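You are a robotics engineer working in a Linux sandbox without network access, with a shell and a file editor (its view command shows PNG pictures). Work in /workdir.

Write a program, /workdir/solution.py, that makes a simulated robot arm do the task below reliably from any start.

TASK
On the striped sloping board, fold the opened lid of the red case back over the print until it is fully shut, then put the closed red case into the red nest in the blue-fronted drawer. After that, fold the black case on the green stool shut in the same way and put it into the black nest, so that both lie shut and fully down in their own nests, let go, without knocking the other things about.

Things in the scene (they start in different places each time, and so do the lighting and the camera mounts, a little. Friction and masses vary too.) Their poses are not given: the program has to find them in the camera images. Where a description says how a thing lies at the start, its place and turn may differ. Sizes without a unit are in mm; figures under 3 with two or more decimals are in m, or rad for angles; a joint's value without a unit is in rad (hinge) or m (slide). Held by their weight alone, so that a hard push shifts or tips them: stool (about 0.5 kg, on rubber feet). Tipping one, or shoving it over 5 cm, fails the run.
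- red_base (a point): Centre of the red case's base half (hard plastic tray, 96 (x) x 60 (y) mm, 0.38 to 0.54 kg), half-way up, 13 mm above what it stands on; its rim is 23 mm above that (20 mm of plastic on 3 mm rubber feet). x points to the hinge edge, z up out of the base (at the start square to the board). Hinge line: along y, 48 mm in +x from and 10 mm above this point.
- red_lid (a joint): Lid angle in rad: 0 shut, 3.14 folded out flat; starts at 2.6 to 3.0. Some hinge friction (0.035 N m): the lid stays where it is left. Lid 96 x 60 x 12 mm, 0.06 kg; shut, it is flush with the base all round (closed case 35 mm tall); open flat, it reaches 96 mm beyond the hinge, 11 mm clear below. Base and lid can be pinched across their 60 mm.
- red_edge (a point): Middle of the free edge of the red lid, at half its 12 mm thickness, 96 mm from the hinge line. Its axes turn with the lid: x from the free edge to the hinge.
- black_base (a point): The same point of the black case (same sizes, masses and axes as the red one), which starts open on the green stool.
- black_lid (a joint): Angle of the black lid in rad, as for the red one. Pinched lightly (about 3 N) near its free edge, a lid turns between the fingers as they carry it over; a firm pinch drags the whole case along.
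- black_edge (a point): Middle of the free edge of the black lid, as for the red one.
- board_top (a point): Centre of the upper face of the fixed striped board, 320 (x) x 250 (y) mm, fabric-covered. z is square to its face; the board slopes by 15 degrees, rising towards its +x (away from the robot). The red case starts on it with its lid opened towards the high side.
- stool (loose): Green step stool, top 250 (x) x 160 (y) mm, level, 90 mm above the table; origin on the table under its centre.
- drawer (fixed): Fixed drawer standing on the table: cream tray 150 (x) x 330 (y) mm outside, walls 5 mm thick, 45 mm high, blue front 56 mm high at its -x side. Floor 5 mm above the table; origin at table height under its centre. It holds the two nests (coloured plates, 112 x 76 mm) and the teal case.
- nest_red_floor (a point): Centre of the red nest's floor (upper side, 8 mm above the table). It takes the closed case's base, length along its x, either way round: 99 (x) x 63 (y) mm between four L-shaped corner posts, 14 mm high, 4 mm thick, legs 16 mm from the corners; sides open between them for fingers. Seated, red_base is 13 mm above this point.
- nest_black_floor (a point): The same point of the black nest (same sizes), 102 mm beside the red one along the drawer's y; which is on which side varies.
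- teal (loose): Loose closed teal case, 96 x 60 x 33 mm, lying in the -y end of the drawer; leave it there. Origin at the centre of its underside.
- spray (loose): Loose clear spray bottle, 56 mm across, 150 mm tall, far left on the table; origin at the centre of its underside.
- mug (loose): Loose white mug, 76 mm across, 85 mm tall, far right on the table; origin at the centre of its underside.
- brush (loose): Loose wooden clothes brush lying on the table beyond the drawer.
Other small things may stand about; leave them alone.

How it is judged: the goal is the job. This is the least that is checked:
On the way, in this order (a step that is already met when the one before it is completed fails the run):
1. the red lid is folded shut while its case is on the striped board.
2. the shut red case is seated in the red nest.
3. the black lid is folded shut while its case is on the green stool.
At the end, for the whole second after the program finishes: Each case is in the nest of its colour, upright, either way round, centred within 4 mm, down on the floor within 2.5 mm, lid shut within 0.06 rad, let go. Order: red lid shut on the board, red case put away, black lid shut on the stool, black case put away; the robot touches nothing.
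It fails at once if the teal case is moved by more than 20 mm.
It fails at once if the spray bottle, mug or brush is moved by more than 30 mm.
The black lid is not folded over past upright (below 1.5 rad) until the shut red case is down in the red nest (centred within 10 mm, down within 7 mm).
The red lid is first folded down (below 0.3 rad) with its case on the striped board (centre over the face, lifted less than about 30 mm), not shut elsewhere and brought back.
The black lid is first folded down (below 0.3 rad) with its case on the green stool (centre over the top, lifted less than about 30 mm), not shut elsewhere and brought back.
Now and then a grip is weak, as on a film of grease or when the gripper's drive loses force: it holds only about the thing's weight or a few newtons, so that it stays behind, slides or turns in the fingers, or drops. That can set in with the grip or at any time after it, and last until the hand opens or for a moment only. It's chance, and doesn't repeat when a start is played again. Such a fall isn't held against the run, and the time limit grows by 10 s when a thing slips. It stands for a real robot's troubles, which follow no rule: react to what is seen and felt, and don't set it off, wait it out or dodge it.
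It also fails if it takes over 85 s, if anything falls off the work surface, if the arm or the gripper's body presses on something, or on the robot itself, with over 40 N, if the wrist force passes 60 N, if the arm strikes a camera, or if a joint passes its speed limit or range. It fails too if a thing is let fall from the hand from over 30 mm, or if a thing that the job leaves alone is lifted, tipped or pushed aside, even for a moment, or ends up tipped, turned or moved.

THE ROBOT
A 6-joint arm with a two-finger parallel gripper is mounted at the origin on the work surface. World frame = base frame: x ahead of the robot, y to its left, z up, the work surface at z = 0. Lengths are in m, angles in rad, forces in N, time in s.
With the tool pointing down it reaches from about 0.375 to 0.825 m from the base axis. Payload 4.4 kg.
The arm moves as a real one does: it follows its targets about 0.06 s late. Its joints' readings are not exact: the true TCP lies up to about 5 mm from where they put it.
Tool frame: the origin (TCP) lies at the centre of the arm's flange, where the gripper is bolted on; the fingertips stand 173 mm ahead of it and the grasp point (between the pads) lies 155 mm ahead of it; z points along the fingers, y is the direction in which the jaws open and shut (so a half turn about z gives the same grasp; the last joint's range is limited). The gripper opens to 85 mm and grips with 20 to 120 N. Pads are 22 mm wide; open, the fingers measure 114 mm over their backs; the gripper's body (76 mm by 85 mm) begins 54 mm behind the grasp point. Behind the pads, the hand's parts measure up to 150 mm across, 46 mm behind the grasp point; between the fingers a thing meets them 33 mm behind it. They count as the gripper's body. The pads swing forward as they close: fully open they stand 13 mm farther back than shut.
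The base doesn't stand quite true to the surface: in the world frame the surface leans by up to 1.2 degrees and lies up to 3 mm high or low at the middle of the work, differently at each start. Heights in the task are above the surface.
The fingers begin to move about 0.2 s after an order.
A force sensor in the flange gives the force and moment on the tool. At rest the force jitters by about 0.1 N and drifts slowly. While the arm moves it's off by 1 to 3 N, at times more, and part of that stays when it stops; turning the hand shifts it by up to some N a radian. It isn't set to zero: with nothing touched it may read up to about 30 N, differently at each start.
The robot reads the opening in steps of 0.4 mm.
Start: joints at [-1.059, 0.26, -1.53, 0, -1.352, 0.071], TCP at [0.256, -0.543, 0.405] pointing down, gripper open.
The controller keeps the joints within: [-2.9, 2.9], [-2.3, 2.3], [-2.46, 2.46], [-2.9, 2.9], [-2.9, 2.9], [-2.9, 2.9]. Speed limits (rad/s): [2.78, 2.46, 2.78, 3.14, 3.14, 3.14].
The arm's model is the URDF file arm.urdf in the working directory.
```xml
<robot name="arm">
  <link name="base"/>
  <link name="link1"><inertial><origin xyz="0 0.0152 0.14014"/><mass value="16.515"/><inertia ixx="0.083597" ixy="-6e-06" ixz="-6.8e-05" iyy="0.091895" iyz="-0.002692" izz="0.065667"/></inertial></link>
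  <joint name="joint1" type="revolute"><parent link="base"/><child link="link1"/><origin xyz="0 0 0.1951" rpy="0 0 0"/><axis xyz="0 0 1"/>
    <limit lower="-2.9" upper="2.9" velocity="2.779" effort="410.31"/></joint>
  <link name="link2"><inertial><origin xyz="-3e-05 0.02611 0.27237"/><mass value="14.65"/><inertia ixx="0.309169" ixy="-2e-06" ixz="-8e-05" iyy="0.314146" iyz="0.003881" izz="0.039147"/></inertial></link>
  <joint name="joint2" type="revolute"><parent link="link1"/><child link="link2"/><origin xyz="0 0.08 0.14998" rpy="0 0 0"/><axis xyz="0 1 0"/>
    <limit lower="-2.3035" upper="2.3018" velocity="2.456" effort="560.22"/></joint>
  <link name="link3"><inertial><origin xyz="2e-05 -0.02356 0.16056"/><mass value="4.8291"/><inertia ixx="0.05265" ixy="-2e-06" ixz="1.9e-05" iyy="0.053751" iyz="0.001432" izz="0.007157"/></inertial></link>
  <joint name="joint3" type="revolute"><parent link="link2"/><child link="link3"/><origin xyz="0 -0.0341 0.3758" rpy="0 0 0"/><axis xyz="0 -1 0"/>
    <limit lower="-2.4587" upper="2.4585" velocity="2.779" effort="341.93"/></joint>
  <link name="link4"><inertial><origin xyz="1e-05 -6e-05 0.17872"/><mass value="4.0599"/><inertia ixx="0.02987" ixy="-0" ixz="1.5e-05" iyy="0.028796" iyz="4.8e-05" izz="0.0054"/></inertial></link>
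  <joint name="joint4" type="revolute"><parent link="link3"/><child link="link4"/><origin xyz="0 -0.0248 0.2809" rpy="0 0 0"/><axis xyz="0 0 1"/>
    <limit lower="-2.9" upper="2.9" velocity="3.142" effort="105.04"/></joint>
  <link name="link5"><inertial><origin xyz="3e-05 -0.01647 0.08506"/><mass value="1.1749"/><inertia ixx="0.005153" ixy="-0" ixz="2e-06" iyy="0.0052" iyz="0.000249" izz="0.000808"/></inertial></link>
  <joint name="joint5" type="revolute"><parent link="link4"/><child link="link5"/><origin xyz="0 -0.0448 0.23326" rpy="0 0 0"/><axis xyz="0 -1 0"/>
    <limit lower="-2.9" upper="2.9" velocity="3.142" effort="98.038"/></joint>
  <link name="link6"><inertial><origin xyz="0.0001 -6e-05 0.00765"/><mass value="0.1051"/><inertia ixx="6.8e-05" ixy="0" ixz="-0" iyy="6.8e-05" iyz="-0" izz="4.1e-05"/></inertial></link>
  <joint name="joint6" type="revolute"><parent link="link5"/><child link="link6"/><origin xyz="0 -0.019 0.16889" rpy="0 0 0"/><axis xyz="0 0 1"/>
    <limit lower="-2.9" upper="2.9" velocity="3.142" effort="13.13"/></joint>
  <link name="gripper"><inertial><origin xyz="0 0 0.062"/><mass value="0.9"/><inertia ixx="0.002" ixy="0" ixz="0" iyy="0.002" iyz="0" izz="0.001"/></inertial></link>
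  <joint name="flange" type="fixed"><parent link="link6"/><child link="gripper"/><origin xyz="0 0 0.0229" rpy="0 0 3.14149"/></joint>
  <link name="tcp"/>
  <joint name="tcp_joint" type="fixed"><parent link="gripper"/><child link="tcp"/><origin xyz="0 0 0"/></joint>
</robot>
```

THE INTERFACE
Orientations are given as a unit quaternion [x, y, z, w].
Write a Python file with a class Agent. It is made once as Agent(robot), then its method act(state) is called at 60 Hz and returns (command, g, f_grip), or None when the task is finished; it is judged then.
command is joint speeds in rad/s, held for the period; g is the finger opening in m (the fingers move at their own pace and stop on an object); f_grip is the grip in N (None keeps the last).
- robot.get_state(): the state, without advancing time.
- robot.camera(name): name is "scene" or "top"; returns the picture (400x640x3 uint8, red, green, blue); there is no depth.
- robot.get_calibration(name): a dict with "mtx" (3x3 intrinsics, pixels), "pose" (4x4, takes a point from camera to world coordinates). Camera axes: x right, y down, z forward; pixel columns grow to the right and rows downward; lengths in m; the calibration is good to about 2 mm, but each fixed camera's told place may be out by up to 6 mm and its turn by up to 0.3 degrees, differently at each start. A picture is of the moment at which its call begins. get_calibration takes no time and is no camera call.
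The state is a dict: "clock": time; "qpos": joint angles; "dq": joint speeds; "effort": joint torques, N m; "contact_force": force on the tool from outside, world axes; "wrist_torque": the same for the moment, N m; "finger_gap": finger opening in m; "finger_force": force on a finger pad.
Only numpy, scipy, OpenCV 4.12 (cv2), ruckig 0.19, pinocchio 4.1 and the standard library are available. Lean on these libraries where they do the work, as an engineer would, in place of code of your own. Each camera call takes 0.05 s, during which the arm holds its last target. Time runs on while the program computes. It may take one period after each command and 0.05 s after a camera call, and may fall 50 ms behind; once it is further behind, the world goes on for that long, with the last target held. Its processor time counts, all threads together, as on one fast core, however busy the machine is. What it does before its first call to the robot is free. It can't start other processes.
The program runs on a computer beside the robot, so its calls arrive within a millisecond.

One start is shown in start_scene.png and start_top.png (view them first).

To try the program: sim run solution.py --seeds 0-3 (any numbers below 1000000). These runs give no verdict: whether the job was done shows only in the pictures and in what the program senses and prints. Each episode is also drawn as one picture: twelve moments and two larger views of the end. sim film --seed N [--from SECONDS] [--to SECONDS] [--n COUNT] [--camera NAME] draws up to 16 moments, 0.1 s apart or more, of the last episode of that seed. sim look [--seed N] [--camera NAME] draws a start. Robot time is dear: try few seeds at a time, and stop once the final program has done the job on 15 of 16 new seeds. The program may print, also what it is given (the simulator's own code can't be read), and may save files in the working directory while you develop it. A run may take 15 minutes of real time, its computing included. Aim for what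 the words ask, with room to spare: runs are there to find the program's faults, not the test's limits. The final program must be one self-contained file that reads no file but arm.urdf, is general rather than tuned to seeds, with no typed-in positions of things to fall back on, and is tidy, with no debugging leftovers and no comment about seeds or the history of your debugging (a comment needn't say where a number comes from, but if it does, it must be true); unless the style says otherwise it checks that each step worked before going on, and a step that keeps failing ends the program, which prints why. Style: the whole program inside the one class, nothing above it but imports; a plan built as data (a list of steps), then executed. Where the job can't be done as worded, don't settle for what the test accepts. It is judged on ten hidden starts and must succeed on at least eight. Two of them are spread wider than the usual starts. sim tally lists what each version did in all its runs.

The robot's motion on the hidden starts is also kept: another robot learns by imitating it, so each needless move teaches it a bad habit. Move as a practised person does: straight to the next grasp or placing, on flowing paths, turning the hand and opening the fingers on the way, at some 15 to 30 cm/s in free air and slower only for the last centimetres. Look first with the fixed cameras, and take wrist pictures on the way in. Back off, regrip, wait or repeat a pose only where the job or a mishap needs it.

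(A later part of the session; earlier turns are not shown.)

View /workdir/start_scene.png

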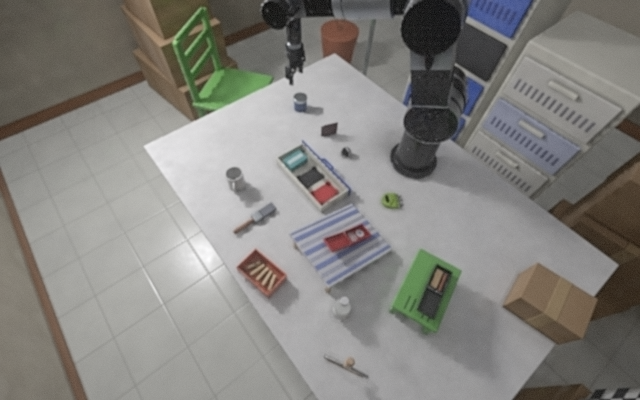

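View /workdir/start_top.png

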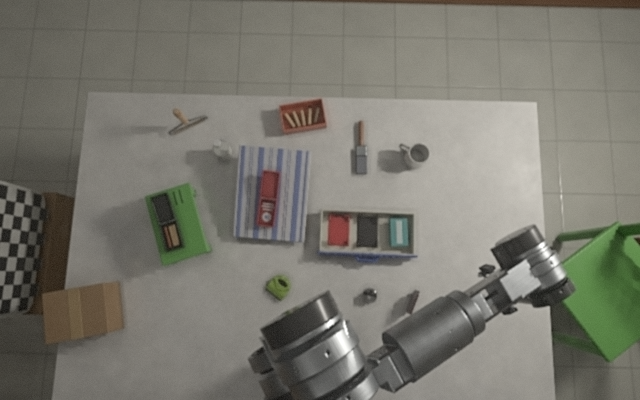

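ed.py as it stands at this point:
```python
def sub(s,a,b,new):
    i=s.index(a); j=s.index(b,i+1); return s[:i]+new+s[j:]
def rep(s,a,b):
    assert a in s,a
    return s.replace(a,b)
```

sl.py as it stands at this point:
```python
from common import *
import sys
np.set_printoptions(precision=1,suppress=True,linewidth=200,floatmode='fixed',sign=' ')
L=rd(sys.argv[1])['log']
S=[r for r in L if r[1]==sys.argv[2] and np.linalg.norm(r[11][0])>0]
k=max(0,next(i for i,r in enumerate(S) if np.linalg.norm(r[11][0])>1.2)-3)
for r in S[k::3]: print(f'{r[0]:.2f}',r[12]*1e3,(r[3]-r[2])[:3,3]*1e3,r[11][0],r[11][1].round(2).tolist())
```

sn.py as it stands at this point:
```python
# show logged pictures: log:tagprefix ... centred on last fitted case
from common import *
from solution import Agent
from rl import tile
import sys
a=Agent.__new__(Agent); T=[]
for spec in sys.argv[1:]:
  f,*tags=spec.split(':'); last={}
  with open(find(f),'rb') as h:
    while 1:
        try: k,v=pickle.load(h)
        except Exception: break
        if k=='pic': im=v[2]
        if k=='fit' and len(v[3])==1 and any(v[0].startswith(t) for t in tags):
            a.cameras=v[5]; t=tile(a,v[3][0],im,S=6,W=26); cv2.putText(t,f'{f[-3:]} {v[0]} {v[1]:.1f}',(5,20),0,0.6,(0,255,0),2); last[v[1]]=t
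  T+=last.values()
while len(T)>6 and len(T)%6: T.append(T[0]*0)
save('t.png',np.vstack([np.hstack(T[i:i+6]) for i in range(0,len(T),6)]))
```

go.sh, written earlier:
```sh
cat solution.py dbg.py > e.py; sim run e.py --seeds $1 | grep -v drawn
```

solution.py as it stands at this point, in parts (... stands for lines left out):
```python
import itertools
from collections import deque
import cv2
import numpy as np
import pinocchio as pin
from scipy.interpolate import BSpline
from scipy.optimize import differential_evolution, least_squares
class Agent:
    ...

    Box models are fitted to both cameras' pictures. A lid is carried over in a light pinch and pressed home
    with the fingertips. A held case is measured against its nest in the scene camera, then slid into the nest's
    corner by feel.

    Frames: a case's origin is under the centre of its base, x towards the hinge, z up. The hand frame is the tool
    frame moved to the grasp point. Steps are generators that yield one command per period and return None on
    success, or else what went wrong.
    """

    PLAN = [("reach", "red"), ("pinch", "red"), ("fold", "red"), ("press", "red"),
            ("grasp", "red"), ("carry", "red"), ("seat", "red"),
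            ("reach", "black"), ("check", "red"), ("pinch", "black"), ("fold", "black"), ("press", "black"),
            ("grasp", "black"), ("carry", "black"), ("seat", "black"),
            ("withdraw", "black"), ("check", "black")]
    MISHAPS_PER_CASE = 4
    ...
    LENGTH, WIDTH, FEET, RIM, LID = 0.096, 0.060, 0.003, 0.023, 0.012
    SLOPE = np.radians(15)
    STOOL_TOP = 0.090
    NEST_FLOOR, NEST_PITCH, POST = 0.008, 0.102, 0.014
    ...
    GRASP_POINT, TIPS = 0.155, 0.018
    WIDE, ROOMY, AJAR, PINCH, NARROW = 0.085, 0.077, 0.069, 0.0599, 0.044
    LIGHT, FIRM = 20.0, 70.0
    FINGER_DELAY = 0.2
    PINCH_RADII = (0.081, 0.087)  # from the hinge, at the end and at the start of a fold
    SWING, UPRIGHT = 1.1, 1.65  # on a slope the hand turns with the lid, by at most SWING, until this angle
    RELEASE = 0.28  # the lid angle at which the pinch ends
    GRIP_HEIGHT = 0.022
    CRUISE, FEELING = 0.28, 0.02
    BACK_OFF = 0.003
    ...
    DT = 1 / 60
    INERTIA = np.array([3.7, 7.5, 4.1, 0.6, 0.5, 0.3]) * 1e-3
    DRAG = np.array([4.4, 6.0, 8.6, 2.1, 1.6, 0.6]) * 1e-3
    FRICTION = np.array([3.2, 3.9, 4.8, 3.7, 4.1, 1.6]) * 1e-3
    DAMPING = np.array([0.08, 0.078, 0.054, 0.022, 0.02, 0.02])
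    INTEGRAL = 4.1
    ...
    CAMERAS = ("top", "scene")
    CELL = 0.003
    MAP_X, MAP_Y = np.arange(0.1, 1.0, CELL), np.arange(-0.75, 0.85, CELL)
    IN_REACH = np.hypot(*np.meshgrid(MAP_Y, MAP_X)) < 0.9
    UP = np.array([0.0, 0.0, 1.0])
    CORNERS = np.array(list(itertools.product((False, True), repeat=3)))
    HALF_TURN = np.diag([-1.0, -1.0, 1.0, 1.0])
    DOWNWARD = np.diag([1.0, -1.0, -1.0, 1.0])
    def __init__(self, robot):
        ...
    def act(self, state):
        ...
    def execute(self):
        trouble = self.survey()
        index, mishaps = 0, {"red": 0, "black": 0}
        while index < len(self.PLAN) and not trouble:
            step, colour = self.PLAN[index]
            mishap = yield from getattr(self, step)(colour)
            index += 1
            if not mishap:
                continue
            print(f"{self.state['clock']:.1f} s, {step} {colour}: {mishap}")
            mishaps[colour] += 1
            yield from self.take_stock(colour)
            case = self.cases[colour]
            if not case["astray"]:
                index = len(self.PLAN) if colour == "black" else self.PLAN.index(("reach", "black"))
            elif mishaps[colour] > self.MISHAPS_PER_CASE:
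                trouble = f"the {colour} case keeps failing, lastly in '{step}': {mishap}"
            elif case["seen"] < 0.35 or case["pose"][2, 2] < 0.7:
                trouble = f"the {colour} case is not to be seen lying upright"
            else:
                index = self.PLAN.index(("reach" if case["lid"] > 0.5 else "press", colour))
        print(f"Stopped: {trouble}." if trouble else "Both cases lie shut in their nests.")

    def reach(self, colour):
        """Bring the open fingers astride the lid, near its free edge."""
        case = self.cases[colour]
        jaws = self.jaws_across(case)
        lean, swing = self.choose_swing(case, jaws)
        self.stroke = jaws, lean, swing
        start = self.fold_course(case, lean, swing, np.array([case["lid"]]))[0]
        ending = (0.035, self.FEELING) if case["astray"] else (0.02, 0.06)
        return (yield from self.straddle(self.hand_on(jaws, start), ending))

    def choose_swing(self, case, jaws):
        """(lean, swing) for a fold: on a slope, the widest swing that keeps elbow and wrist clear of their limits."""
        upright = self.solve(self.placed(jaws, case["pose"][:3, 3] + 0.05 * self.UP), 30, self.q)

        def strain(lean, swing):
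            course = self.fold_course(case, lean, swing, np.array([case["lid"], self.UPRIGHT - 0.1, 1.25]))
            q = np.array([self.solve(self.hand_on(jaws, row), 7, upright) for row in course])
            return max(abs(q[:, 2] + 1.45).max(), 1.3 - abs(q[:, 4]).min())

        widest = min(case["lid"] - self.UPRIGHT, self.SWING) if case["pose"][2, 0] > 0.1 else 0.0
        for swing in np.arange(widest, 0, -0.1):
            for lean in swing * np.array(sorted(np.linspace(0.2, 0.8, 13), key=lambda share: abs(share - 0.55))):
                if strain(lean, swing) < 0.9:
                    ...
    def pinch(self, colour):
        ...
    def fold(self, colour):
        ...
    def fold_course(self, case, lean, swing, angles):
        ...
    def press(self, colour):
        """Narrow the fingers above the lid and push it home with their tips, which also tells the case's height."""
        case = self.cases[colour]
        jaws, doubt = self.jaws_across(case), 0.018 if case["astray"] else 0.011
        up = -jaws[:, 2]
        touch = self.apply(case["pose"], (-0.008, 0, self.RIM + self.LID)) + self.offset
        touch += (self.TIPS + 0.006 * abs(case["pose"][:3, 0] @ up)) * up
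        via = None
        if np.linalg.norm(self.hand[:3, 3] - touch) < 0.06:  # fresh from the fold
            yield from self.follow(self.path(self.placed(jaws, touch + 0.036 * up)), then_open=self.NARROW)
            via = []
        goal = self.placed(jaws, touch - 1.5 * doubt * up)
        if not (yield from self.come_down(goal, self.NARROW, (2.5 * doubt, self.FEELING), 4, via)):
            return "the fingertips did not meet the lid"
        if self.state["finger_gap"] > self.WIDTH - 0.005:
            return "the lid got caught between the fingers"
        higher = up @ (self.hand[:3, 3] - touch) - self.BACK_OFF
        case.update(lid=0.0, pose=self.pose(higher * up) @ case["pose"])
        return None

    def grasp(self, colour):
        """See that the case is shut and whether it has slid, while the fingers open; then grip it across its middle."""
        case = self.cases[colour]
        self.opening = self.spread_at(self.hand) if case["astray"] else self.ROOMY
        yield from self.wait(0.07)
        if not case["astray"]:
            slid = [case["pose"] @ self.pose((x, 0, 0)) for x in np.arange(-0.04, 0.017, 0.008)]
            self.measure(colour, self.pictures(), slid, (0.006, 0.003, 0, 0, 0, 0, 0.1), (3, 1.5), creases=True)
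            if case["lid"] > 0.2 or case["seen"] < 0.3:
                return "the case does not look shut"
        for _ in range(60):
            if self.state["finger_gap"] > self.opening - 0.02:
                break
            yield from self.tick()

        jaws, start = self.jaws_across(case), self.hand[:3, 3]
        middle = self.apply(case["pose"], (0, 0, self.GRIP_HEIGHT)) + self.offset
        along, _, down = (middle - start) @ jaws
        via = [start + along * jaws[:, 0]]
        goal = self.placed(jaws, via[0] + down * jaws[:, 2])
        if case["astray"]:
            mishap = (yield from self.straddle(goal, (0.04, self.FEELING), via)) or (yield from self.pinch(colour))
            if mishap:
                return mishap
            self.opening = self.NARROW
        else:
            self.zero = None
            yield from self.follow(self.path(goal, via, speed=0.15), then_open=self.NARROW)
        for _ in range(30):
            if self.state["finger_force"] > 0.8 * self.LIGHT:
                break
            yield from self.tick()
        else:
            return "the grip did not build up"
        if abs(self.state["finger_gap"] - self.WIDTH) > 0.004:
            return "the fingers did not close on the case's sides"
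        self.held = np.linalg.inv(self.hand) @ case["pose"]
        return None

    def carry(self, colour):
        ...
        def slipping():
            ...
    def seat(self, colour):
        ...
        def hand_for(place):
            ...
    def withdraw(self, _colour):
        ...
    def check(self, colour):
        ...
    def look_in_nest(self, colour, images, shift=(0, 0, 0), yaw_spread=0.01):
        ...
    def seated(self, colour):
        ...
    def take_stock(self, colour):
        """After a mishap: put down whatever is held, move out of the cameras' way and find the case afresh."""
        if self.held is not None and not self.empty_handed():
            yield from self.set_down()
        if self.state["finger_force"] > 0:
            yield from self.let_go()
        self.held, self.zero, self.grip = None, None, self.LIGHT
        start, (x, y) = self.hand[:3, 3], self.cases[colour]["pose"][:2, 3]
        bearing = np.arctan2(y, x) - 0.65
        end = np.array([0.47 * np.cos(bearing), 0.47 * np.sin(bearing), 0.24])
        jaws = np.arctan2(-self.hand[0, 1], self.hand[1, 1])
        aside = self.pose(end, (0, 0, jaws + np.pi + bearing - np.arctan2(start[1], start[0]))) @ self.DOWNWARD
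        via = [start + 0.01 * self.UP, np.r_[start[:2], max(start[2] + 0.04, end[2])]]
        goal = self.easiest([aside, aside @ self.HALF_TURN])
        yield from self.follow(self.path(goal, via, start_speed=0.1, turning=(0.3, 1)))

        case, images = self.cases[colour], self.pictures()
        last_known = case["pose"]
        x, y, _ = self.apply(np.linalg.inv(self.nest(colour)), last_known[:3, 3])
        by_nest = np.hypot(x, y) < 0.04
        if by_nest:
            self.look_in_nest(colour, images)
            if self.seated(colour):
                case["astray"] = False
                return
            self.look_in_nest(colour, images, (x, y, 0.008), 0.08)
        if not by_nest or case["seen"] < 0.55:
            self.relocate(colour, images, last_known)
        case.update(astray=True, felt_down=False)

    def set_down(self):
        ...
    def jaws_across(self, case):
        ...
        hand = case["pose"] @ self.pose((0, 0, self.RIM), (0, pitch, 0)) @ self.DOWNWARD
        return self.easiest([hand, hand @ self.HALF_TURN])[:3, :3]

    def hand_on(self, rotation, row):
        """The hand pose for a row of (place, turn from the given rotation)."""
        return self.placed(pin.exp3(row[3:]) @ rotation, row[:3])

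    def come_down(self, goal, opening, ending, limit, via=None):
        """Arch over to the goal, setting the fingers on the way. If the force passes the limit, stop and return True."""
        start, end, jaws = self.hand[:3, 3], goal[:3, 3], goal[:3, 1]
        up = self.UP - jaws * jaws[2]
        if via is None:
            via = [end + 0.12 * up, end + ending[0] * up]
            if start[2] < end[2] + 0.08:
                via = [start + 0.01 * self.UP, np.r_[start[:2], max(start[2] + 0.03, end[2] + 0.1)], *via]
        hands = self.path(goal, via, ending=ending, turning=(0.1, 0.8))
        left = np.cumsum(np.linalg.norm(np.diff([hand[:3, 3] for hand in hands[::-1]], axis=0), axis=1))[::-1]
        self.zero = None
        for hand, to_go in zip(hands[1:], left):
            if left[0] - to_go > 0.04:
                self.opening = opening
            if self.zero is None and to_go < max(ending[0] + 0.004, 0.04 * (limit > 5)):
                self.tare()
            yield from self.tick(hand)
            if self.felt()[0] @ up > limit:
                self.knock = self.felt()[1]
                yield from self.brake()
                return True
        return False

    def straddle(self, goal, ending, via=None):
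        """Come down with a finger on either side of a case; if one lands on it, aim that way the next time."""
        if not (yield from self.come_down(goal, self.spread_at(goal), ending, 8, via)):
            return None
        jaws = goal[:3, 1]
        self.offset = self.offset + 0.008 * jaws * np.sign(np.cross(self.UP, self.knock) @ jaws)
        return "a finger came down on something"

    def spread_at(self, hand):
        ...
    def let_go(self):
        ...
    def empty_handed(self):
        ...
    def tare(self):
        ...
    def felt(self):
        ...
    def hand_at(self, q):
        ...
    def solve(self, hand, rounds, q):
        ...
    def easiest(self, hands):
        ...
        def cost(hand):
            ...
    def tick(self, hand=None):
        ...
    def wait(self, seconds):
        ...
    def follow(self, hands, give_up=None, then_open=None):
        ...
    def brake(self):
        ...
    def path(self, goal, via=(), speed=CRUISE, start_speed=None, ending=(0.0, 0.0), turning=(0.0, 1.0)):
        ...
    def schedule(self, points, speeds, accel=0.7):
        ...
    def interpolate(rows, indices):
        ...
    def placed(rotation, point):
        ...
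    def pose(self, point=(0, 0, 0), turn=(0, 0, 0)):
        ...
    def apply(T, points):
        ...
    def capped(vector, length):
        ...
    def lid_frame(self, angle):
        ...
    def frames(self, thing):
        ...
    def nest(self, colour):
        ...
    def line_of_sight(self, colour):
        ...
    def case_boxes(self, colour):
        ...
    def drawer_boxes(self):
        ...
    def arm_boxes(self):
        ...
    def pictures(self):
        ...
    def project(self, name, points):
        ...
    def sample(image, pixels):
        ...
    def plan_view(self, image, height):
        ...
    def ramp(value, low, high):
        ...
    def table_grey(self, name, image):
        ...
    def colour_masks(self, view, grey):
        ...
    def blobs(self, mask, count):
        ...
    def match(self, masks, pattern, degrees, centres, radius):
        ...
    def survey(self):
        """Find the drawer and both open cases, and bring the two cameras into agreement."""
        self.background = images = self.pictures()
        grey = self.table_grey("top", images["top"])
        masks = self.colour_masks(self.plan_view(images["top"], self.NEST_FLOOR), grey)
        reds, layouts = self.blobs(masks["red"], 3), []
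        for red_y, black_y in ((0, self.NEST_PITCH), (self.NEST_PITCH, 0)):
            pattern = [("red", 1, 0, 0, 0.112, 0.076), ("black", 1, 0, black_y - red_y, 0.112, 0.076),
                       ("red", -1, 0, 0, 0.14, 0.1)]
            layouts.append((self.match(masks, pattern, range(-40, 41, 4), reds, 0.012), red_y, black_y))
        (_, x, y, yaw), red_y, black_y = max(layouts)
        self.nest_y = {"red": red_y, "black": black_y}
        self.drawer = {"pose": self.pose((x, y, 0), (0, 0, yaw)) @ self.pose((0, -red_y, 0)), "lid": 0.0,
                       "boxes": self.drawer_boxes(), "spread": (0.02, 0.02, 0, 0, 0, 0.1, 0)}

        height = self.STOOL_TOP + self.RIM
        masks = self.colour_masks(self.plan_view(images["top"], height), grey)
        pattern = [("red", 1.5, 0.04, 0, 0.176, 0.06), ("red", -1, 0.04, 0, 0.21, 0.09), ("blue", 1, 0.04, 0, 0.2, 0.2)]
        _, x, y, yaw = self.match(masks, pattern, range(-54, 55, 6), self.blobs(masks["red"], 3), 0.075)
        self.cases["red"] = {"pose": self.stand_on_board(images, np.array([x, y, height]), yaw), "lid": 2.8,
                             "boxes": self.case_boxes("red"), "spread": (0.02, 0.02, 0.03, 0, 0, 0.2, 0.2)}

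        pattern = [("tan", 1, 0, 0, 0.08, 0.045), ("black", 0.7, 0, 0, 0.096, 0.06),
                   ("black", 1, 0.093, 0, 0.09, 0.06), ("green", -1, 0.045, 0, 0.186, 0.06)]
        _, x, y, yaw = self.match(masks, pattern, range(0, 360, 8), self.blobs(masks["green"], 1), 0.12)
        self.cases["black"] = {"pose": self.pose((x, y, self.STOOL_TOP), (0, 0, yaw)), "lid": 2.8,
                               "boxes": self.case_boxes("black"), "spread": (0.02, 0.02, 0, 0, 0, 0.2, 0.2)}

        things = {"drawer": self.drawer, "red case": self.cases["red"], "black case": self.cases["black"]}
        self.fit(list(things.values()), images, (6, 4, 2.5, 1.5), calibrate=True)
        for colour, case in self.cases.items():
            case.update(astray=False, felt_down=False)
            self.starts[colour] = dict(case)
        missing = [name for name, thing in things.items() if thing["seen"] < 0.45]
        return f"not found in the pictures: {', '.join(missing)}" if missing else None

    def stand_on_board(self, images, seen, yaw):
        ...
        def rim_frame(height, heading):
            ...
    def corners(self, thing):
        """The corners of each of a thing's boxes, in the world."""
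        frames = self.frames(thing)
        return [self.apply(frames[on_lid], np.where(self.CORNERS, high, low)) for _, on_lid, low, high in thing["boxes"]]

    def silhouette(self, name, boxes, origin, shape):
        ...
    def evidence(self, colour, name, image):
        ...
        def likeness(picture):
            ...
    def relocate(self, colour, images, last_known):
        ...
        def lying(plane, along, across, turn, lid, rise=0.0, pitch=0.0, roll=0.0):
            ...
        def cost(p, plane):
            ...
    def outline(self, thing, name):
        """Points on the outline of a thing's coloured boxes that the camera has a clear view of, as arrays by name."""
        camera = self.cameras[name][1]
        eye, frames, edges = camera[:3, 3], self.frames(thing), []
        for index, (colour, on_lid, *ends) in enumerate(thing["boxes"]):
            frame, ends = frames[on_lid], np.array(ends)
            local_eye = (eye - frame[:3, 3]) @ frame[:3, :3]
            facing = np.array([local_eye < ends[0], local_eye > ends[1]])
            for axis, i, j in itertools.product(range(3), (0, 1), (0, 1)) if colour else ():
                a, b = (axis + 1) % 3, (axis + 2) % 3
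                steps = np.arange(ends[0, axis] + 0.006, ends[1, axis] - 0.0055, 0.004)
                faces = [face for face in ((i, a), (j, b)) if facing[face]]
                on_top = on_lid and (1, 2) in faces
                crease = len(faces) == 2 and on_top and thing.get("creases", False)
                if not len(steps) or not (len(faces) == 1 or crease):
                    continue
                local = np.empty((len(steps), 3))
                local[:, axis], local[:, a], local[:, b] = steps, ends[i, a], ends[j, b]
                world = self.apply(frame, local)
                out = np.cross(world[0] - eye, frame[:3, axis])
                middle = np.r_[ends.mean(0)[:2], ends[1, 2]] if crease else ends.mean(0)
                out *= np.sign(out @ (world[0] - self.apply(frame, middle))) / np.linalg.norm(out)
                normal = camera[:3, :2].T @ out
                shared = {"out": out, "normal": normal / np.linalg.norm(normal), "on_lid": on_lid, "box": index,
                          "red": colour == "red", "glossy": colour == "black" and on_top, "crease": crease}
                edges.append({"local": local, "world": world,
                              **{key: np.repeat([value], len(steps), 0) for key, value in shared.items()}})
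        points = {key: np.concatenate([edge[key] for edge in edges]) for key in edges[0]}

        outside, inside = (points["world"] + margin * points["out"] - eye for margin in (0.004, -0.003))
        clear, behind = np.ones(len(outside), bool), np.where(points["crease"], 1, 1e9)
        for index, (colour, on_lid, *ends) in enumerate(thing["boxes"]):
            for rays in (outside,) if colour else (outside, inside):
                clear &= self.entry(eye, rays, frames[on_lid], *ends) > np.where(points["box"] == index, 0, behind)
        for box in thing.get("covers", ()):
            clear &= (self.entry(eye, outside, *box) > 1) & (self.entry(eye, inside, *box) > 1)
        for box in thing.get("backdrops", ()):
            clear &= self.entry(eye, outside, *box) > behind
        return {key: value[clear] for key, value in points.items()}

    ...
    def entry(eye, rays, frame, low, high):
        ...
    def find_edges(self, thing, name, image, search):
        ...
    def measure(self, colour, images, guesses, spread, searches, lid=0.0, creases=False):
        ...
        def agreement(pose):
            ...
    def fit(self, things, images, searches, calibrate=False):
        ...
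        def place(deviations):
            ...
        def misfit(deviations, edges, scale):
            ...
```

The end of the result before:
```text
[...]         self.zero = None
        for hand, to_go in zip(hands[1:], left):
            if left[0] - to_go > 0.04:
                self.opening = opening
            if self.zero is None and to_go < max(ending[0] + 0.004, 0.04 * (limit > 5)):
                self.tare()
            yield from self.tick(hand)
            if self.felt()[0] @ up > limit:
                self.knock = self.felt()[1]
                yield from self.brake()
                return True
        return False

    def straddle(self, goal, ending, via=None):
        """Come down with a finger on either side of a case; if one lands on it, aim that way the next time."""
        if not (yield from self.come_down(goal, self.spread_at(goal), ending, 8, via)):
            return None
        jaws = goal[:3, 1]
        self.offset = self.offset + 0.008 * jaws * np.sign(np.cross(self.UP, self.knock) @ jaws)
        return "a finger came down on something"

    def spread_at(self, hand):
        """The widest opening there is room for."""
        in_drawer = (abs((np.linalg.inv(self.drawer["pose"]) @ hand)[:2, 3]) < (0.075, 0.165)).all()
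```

```bash
cd /workdir && cat > p14.py <<'E'
from ed import *
s=open('solution.py').read()
s=rep(s,'''            if not case["astray"]:
                index = len''','''            if case["home"]:
                index = len''')
s=rep(s,'''        yield from self.tick()
        self.look_in_nest(colour, self.pictures())
        return None if self.seated(colour) else "the case does not look seated"
''','''        case = self.cases[colour]
        if not case["home"]:
            yield from self.tick()
            self.look_in_nest(colour, self.pictures())
            case["home"] = self.seated(colour)
        return None if case["home"] else "the case does not look seated"
''')
s=rep(s,'case["astray"] = False','case["home"] = True')
s=rep(s,'case.update(astray=False, felt_down=False)','case.update(astray=False, felt_down=False, home=False)')
s=rep(s,'''success, or else what went wrong.
''','''success, or else what went wrong. After a mishap a case is "astray": its place is less sure, so it is handled
    more warily.
''')
s=rep(s,'''ending, limit, via=None):
        """Arch over to the goal, setting the fingers on the way. If the force passes the limit, stop and return True."""
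''','''ending, guard, via=None):
        """Arch over to the goal, setting the fingers on the way; stop and return True at a touch.

        The guard is (how far from the goal to start feeling, the force that counts as a touch).
        """
''')
s=rep(s,'to_go < max(ending[0] + 0.004, 0.04 * (limit > 5))','to_go < guard[0]')
s=rep(s,'@ up > limit','@ up > guard[1]')
s=rep(s,'ending, 8, via)','ending, (0.042, 8), via)')
s=rep(s,'''        goal = self.placed(jaws, touch - 1.5 * doubt * up)
        if not (yield from self.come_down(goal, self.NARROW, (2.5 * doubt, self.FEELING), 4, via)):''','''        goal, stretch = self.placed(jaws, touch - 1.5 * doubt * up), 2.5 * doubt
        if not (yield from self.come_down(goal, self.NARROW, (stretch, self.FEELING), (stretch + 0.004, 4), via)):''')
s=rep(s,'''            return max(abs(q[:, 2] + 1.45).max(), 1.3 - abs(q[:, 4]).min())
''','''            return -2.35 < q[:, 2].min() and q[:, 2].max() < -0.55 and abs(q[:, 4]).min() > 0.4
''')
s=rep(s,'def strain(lean, swing)','def comfortable(lean, swing)')
s=rep(s,'if strain(lean, swing) < 0.9:','if comfortable(lean, swing):')
s=rep(s,'''        return [self.apply(frames[on_lid], np.where(self.CORNERS, high, low)) for _, on_lid, low, high in thing["boxes"]]''','''        return [self.apply(frames[on_lid], np.where(self.CORNERS, high, low))
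                for _, on_lid, low, high in thing["boxes"]]''')
s=rep(s,'''        """Points on the outline of a thing's coloured boxes that the camera has a clear view of, as arrays by name."""''','''        """Points on the outline of a thing's coloured boxes that the camera has a clear view of, as arrays by name.

        With "creases", the edges between the top of its lid and the sides below count too.
        """''')
open('solution.py','w').write(s)
E
python p14.py; awk 'length>120{print FILENAME": "FNR" "length}' solution.py; sed -n '/def relocate/,/def find_edges/p' solution.py; grep -n "dbg\|opts\|ratio\b\|seed" solution.py; sim run solution.py --seeds 101-104
```

```text
    def relocate(self, colour, images, last_known):
        """Find a case that has slipped or fallen by its silhouettes: flat on the table, board or stool, or askew."""
        case, eye = self.cases[colour], self.cameras["top"][1][:3, 3]
        evidence = {name: self.evidence(colour, name, image) for name, image in images.items()}
        _, x, y, yaw = self.match({"case": self.plan_view(evidence["top"], 0.08)}, [("case", 1, 0, 0, 0.096, 0.06)],
                                  range(0, 180, 15), [last_known[:2, 3]], 0.16)
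        yaw += np.pi * (last_known[:2, 0] @ (np.cos(yaw), np.sin(yaw)) < 0)
        spot = np.array([x, y, 0.08])
        origins = {name: np.round(self.project(name, spot)) - 70 for name in images}
        windows = {name: cv2.getRectSubPix(evidence[name], (141, 141), tuple(origins[name] + 70)) for name in images}

        def lying(plane, along, across, turn, lid, rise=0.0, pitch=0.0, roll=0.0):
            start, sight = self.apply(np.linalg.inv(plane), [eye, spot])
            point = start + (sight - start) * (start[2] - rise - self.RIM) / (start[2] - sight[2])
            heading = yaw + turn - np.arctan2(plane[1, 0], plane[0, 0])
            rim = plane @ self.pose(point, (0, 0, heading)) @ self.pose((along, across, 0), (roll, pitch, 0))
            return {**case, "pose": rim @ self.pose((0, 0, -self.RIM)), "lid": max(lid, 0)}

        def cost(p, plane):
            thing = lying(plane, *p)
            boxes = self.corners(thing)
            cover = sum(np.vdot(window, self.silhouette(name, boxes, origins[name], window.shape))
                        for name, window in windows.items())
            return -cover * (1 - 0.04 * (thing["lid"] > 0) - 0.15 * (len(p) > 4))

        low, high = ([(-0.11, 0.03), (-0.03, 0.03), (-0.5, 0.5), lids] for lids in ((-1, 1.4), (1.4, 3.1)))
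        askew = low[:3] + [(-2, 3.1), (0, 0.12), (-0.7, 0.7), (-0.7, 0.7)]
        floor = self.table @ self.pose((0, 0, 0.003))
        planes = [floor] + [c["pose"] for c in self.starts.values() if np.linalg.norm(c["pose"][:3, 3] - spot) < 0.25]
        options = []
        for plane, bounds in [(floor, askew), *itertools.product(planes, (low, high))]:
            best = differential_evolution(cost, bounds, (plane,), popsize=8, maxiter=10 * len(bounds),
                                          recombination=0.9, polish=False, seed=0)
            found, tilt = lying(plane, *best.x), 0.08 * (bounds is askew)
            spread = (0.005, 0.005, 0.002, tilt, tilt, 0.08, 0.15 if found["lid"] else 0.08)
            self.measure(colour, images, [found["pose"]], spread, (3, 2, 1.5), found["lid"], creases=True)
            options.append((-best.fun * np.sqrt(case["seen"]), dict(case)))
        case.update(max(options, key=lambda option: option[0])[1])

    # ------------------------------------------------------------------ fitting models to pictures

    def outline(self, thing, name):
        """Points on the outline of a thing's coloured boxes that the camera has a clear view of, as arrays by name.

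        With "creases", the edges between the top of its lid and the sides below count too.
        """
        camera = self.cameras[name][1]
        eye, frames, edges = camera[:3, 3], self.frames(thing), []
        for index, (colour, on_lid, *ends) in enumerate(thing["boxes"]):
            frame, ends = frames[on_lid], np.array(ends)
            local_eye = (eye - frame[:3, 3]) @ frame[:3, :3]
            facing = np.array([local_eye < ends[0], local_eye > ends[1]])
            for axis, i, j in itertools.product(range(3), (0, 1), (0, 1)) if colour else ():
                a, b = (axis + 1) % 3, (axis + 2) % 3
                steps = np.arange(ends[0, axis] + 0.006, ends[1, axis] - 0.0055, 0.004)
                faces = [face for face in ((i, a), (j, b)) if facing[face]]
                on_top = on_lid and (1, 2) in faces
                crease = len(faces) == 2 and on_top and thing.get("creases", False)
                if not len(steps) or not (len(faces) == 1 or crease):
                    continue
                local = np.empty((len(steps), 3))
                local[:, axis], local[:, a], local[:, b] = steps, ends[i, a], ends[j, b]
                world = self.apply(frame, local)
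                out = np.cross(world[0] - eye, frame[:3, axis])
                middle = np.r_[ends.mean(0)[:2], ends[1, 2]] if crease else ends.mean(0)
                out *= np.sign(out @ (world[0] - self.apply(frame, middle))) / np.linalg.norm(out)
                normal = camera[:3, :2].T @ out
                shared = {"out": out, "normal": normal / np.linalg.norm(normal), "on_lid": on_lid, "box": index,
                          "red": colour == "red", "glossy": colour == "black" and on_top, "crease": crease}
                edges.append({"local": local, "world": world,
                              **{key: np.repeat([value], len(steps), 0) for key, value in shared.items()}})
        points = {key: np.concatenate([edge[key] for edge in edges]) for key in edges[0]}

        outside, inside = (points["world"] + margin * points["out"] - eye for margin in (0.004, -0.003))
        clear, behind = np.ones(len(outside), bool), np.where(points["crease"], 1, 1e9)
        for index, (colour, on_lid, *ends) in enumerate(thing["boxes"]):
            for rays in (outside,) if colour else (outside, inside):
                clear &= self.entry(eye, rays, frames[on_lid], *ends) > np.where(points["box"] == index, 0, behind)
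        for box in thing.get("covers", ()):
            clear &= (self.entry(eye, outside, *box) > 1) & (self.entry(eye, inside, *box) > 1)
        for box in thing.get("backdrops", ()):
            clear &= self.entry(eye, outside, *box) > behind
        return {key: value[clear] for key, value in points.items()}

    @staticmethod
    def entry(eye, rays, frame, low, high):
        """At what multiple of its length each ray from the eye enters a box; infinite if it misses."""
        t = (np.array([low, high])[:, None] - (eye - frame[:3, 3]) @ frame[:3, :3]) / (rays @ frame[:3, :3])
        enters, leaves = t.min(0).max(1), t.max(0).min(1)
        return np.where(enters <= leaves, enters, np.inf)

    def find_edges(self, thing, name, image, search):
862:                                          recombination=0.9, polish=False, seed=0)
seed 101: ran (78.05 s, 0.5 s of it while the program computed)
  peaks (forces smoothed over 0.04 s; joint_speed as a share of its limit): {'wrist_N': 49.2, 'joint_speed': 0.56}
  printed:
    19.5 s, seat red: the case was not felt to reach the nest's floor
    36.2 s, seat red: the case was not felt to reach the nest's floor
    45.2 s, grasp red: a closing finger met something fixed
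    Both cases lie shut in their nests.
seed 102: ran (35.52 s, 0.43 s of it while the program computed)
  peaks (forces smoothed over 0.04 s; joint_speed as a share of its limit): {'wrist_N': 21.6, 'joint_speed': 0.44}
  printed:
    Both cases lie shut in their nests.
seed 103: ran (37.56 s, 0.42 s of it while the program computed)
  peaks (forces smoothed over 0.04 s; joint_speed as a share of its limit): {'wrist_N': 19.91, 'joint_speed': 0.46}
  printed:
    Both cases lie shut in their nests.
seed 104: ran (35.93 s, 0.38 s of it while the program computed)
  peaks (forces smoothed over 0.04 s; joint_speed as a share of its limit): {'wrist_N': 15.74, 'joint_speed': 0.46}
  printed:
    Both cases lie shut in their nests.
seed 101 drawn, picture: /workdir/pics/film_69_101.png
seed 102 drawn, picture: /workdir/pics/film_69_102.png
seed 103 drawn, picture: /workdir/pics/film_69_103.png
seed 104 drawn, picture: /workdir/pics/film_69_104.png
4 run
```

```bash
cd /workdir && sh go.sh 101
```

View /workdir/pics/film_69_101.png

```text
seed 101: ran (35.5 s, 0.33 s of it while the program computed)
  peaks (forces smoothed over 0.04 s; joint_speed as a share of its limit): {'wrist_N': 23.49, 'joint_speed': 0.43}
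  printed:
    logs/1799223564057916395.pkl
      [5.0-8.0] foldr pk 10 lean 0.65/1.00 offset [-0.  -1.7 -0. ] ff [3.6 4.3 5.3] -> None
      [8.0-9.8] pressr pk 18 rise -1.9 -> None
      [9.8-10.9] graspr pk 6 seen 0.54 lid 0.018 held [ 6.  -1.  21.2] -> None
      [10.9-13.1] carryr pk 20 seen 0.92 lid 0.000 held [-0.9 -3.1 22.6] -> None
      [13.1-16.9] seatr pk 12 end [ 1.  -1.7 -2.3] -> None
      [20.5-20.5] checkr pk 5 seen 0.95 lid -0.046 in nest [ 0.4 -0.5  0.9] tilt [-0.  0.] -> None
      [21.2-23.6] foldb pk 11 lean 0.00/0.00 offset [ 0.7 -2.   0. ] ff [2.9 4.3 5.8] -> None
      [23.6-25.2] pressb pk 32 rise 2.6 -> None
      [25.2-26.2] graspb pk 13 seen 0.57 lid 0.014 held [ 1.4 -1.4 22. ] -> None
      [26.2-29.4] carryb pk 22 seen 0.67 lid 0.000 held [ 1.2 -1.5 21.9] -> None
      [29.4-33.1] seatb pk 7 end [-0.9 -3.7 -2.1] -> None
      [34.1-34.1] checkb pk 3 seen 0.92 lid -0.005 in nest [ 0.1 -0.6  0.3] tilt [-0.  0.] -> None
    Both cases lie shut in their nests.
1 run
```

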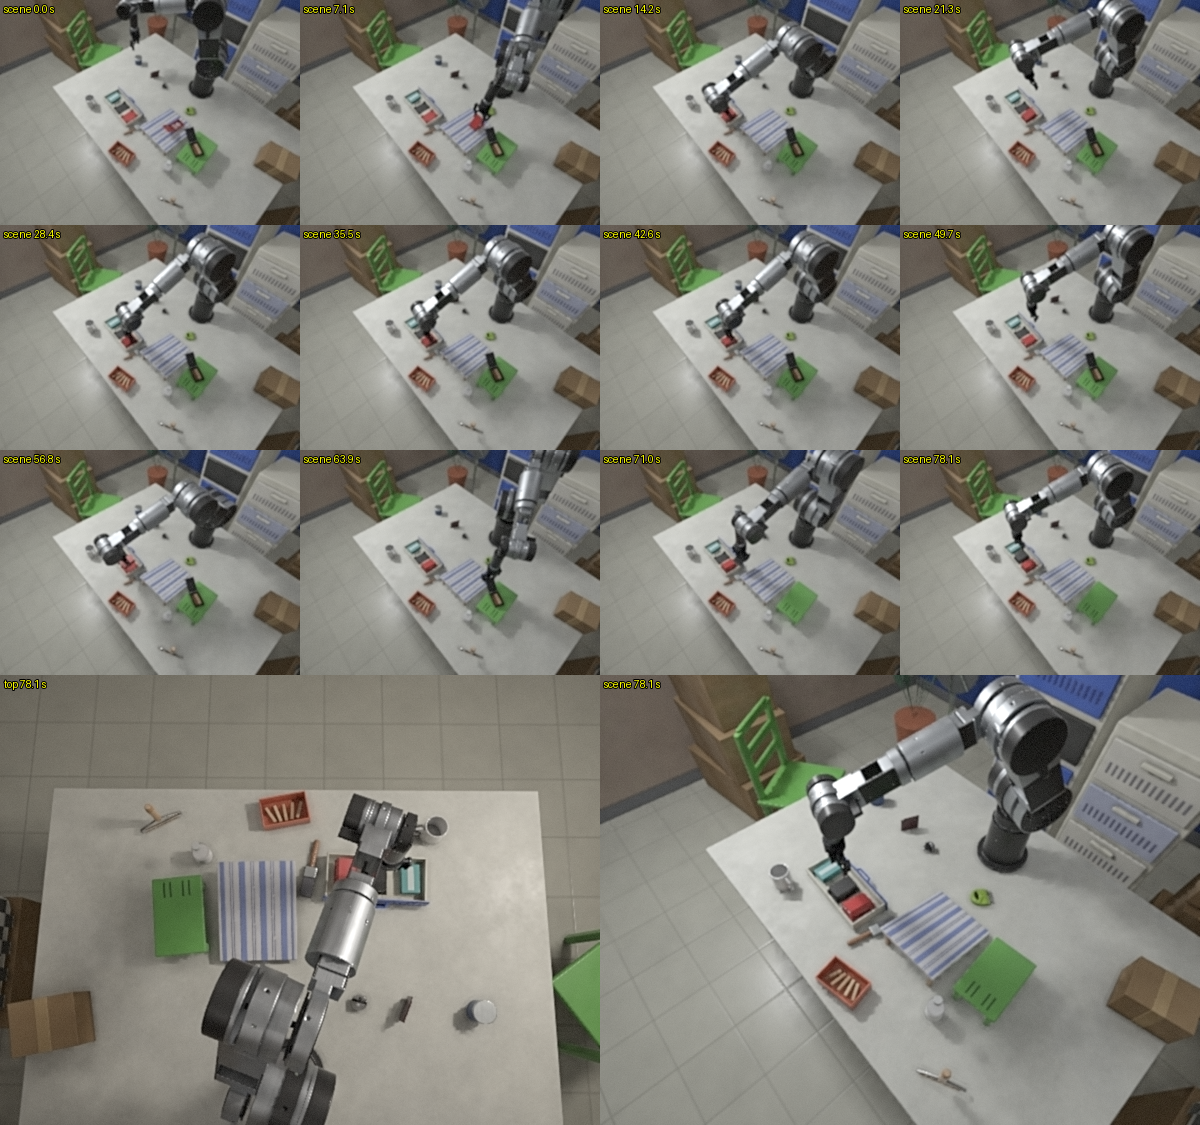

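```bash
cd /workdir && python sl.py 916395 seatr | tail -52; python sn.py 916395:graspr:carryr:checkr 352485:graspr:carryr
```

View /workdir/t.png

```text
15.30 [ 0.3 -0.3  8.8] [ 0.7  0.5  1.3] [-0.1  0.3  0.4] [0.0, -0.02, -0.0]
15.35 [ 0.1 -0.7  8.3] [ 0.8  0.5  1.3] [ 1.4  0.8  0.7] [0.13, -0.21, -0.12]
15.40 [-0.1 -1.0  7.7] [ 0.9  0.2  1.4] [ 2.6  1.0  1.4] [0.23, -0.44, -0.22]
15.45 [ 0.1 -1.3  7.1] [ 0.4 -0.1  1.4] [ 8.7  3.7  4.5] [0.8, -1.26, -0.62]
15.50 [ 0.3 -1.6  6.5] [ 0.2 -0.6  1.0] [ 7.6  1.7  2.9] [0.36, -1.14, -0.38]
15.55 [ 0.5 -2.0  5.9] [ 0.2 -0.5  0.9] [ 6.0  4.7  5.9] [0.82, -0.57, -0.68]
15.60 [ 0.7 -2.3  5.4] [ 0.1 -0.2  0.8] [ 4.4  5.6  7.0] [1.08, -0.18, -0.76]
15.65 [ 0.8 -2.5  5.0] [-0.0  0.0  0.8] [ 1.8  6.4  5.5] [1.22, 0.14, -0.78]
15.70 [ 0.8 -2.3  4.5] [ 0.1 -0.2  0.9] [ 1.1  6.8  5.2] [1.3, 0.27, -0.82]
15.75 [ 0.8 -2.1  4.1] [ 0.1 -0.3  0.8] [ 1.0  6.0  4.7] [1.06, 0.15, -0.64]
15.80 [ 0.8 -1.9  3.6] [ 0.0 -0.5  0.7] [ 1.2  4.5  3.4] [0.83, 0.01, -0.5]
15.85 [ 0.9 -1.7  3.3] [-0.0 -0.6  0.7] [ 2.4  2.7  2.9] [0.54, -0.26, -0.33]
15.90 [ 1.0 -1.7  2.9] [-0.1 -0.5  1.0] [ 1.1  0.1  0.9] [0.16, -0.29, -0.11]
15.95 [ 1.0 -1.7  2.5] [ 0.4 -0.3  1.3] [ 0.1 -0.1  0.3] [0.07, -0.09, -0.02]
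16.00 [ 1.0 -1.7  2.1] [ 0.8 -0.0  1.4] [ 0.2 -0.2  0.0] [0.08, -0.1, -0.01]
16.05 [ 1.0 -1.7  1.7] [ 0.7  0.1  1.4] [-0.2 -0.1 -0.2] [0.07, -0.05, 0.01]
16.10 [ 1.0 -1.7  1.3] [ 0.5  0.1  1.5] [-0.1 -0.2  0.1] [0.08, -0.06, 0.0]
16.15 [ 1.0 -1.7  0.9] [ 0.3  0.1  1.5] [-0.2 -0.0  0.2] [0.06, -0.06, 0.0]
16.20 [ 1.0 -1.7  0.5] [ 0.2  0.1  1.5] [-0.4  0.2  0.4] [0.07, 0.01, -0.0]
16.25 [ 1.0 -1.7  0.1] [ 0.6  0.1  1.3] [ 0.0 -0.3  0.0] [0.04, -0.08, -0.01]
16.30 [ 1.0 -1.7 -0.3] [ 0.6  0.1  1.3] [-0.1 -0.1  0.2] [0.07, -0.08, -0.01]
16.35 [ 1.0 -1.7 -0.6] [ 0.6  0.1  1.3] [-0.1  0.2  0.3] [0.05, -0.04, 0.01]
16.40 [ 1.0 -1.7 -1.0] [ 0.6  0.1  1.3] [ 0.0  0.0  0.0] [0.07, -0.05, 0.0]
16.45 [ 1.0 -1.7 -1.4] [ 0.7  0.1  1.3] [-0.2 -0.2  0.0] [0.06, -0.06, -0.0]
16.50 [ 1.0 -1.7 -1.8] [ 0.7  0.1  1.3] [-0.2  0.1  0.2] [0.07, -0.04, -0.0]
16.55 [ 1.0 -1.7 -2.2] [ 0.7  0.1  1.3] [ 0.1  0.2  0.1] [0.06, -0.06, 0.0]
16.60 [ 1.0 -1.7 -2.3] [ 0.7  0.1  0.7] [  0.3   0.5  11.9] [0.36, 0.43, -0.05]
16.65 [ 1.0 -1.7 -2.3] [ 0.7  0.1  0.7] [  1.1   0.4  15.0] [0.42, 0.43, -0.05]
16.70 [ 1.0 -1.7 -2.3] [ 0.7  0.1  0.7] [  1.2   0.3  15.2] [0.42, 0.43, -0.04]
16.75 [ 1.0 -1.7 -2.3] [ 0.8  0.1  0.7] [  1.1   0.4  14.9] [0.43, 0.44, -0.05]
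16.80 [ 1.0 -1.7 -2.3] [ 0.8  0.1  0.7] [  1.2   0.3  15.1] [0.43, 0.44, -0.05]
16.85 [ 1.0 -1.7 -2.3] [ 0.7  0.1  0.6] [-0.2 -0.1  5.6] [0.06, 0.28, 0.01]
16.90 [ 1.0 -1.7 -2.3] [ 0.7  0.1  0.6] [ 0.3 -0.1  5.2] [0.06, 0.25, 0.0]
```

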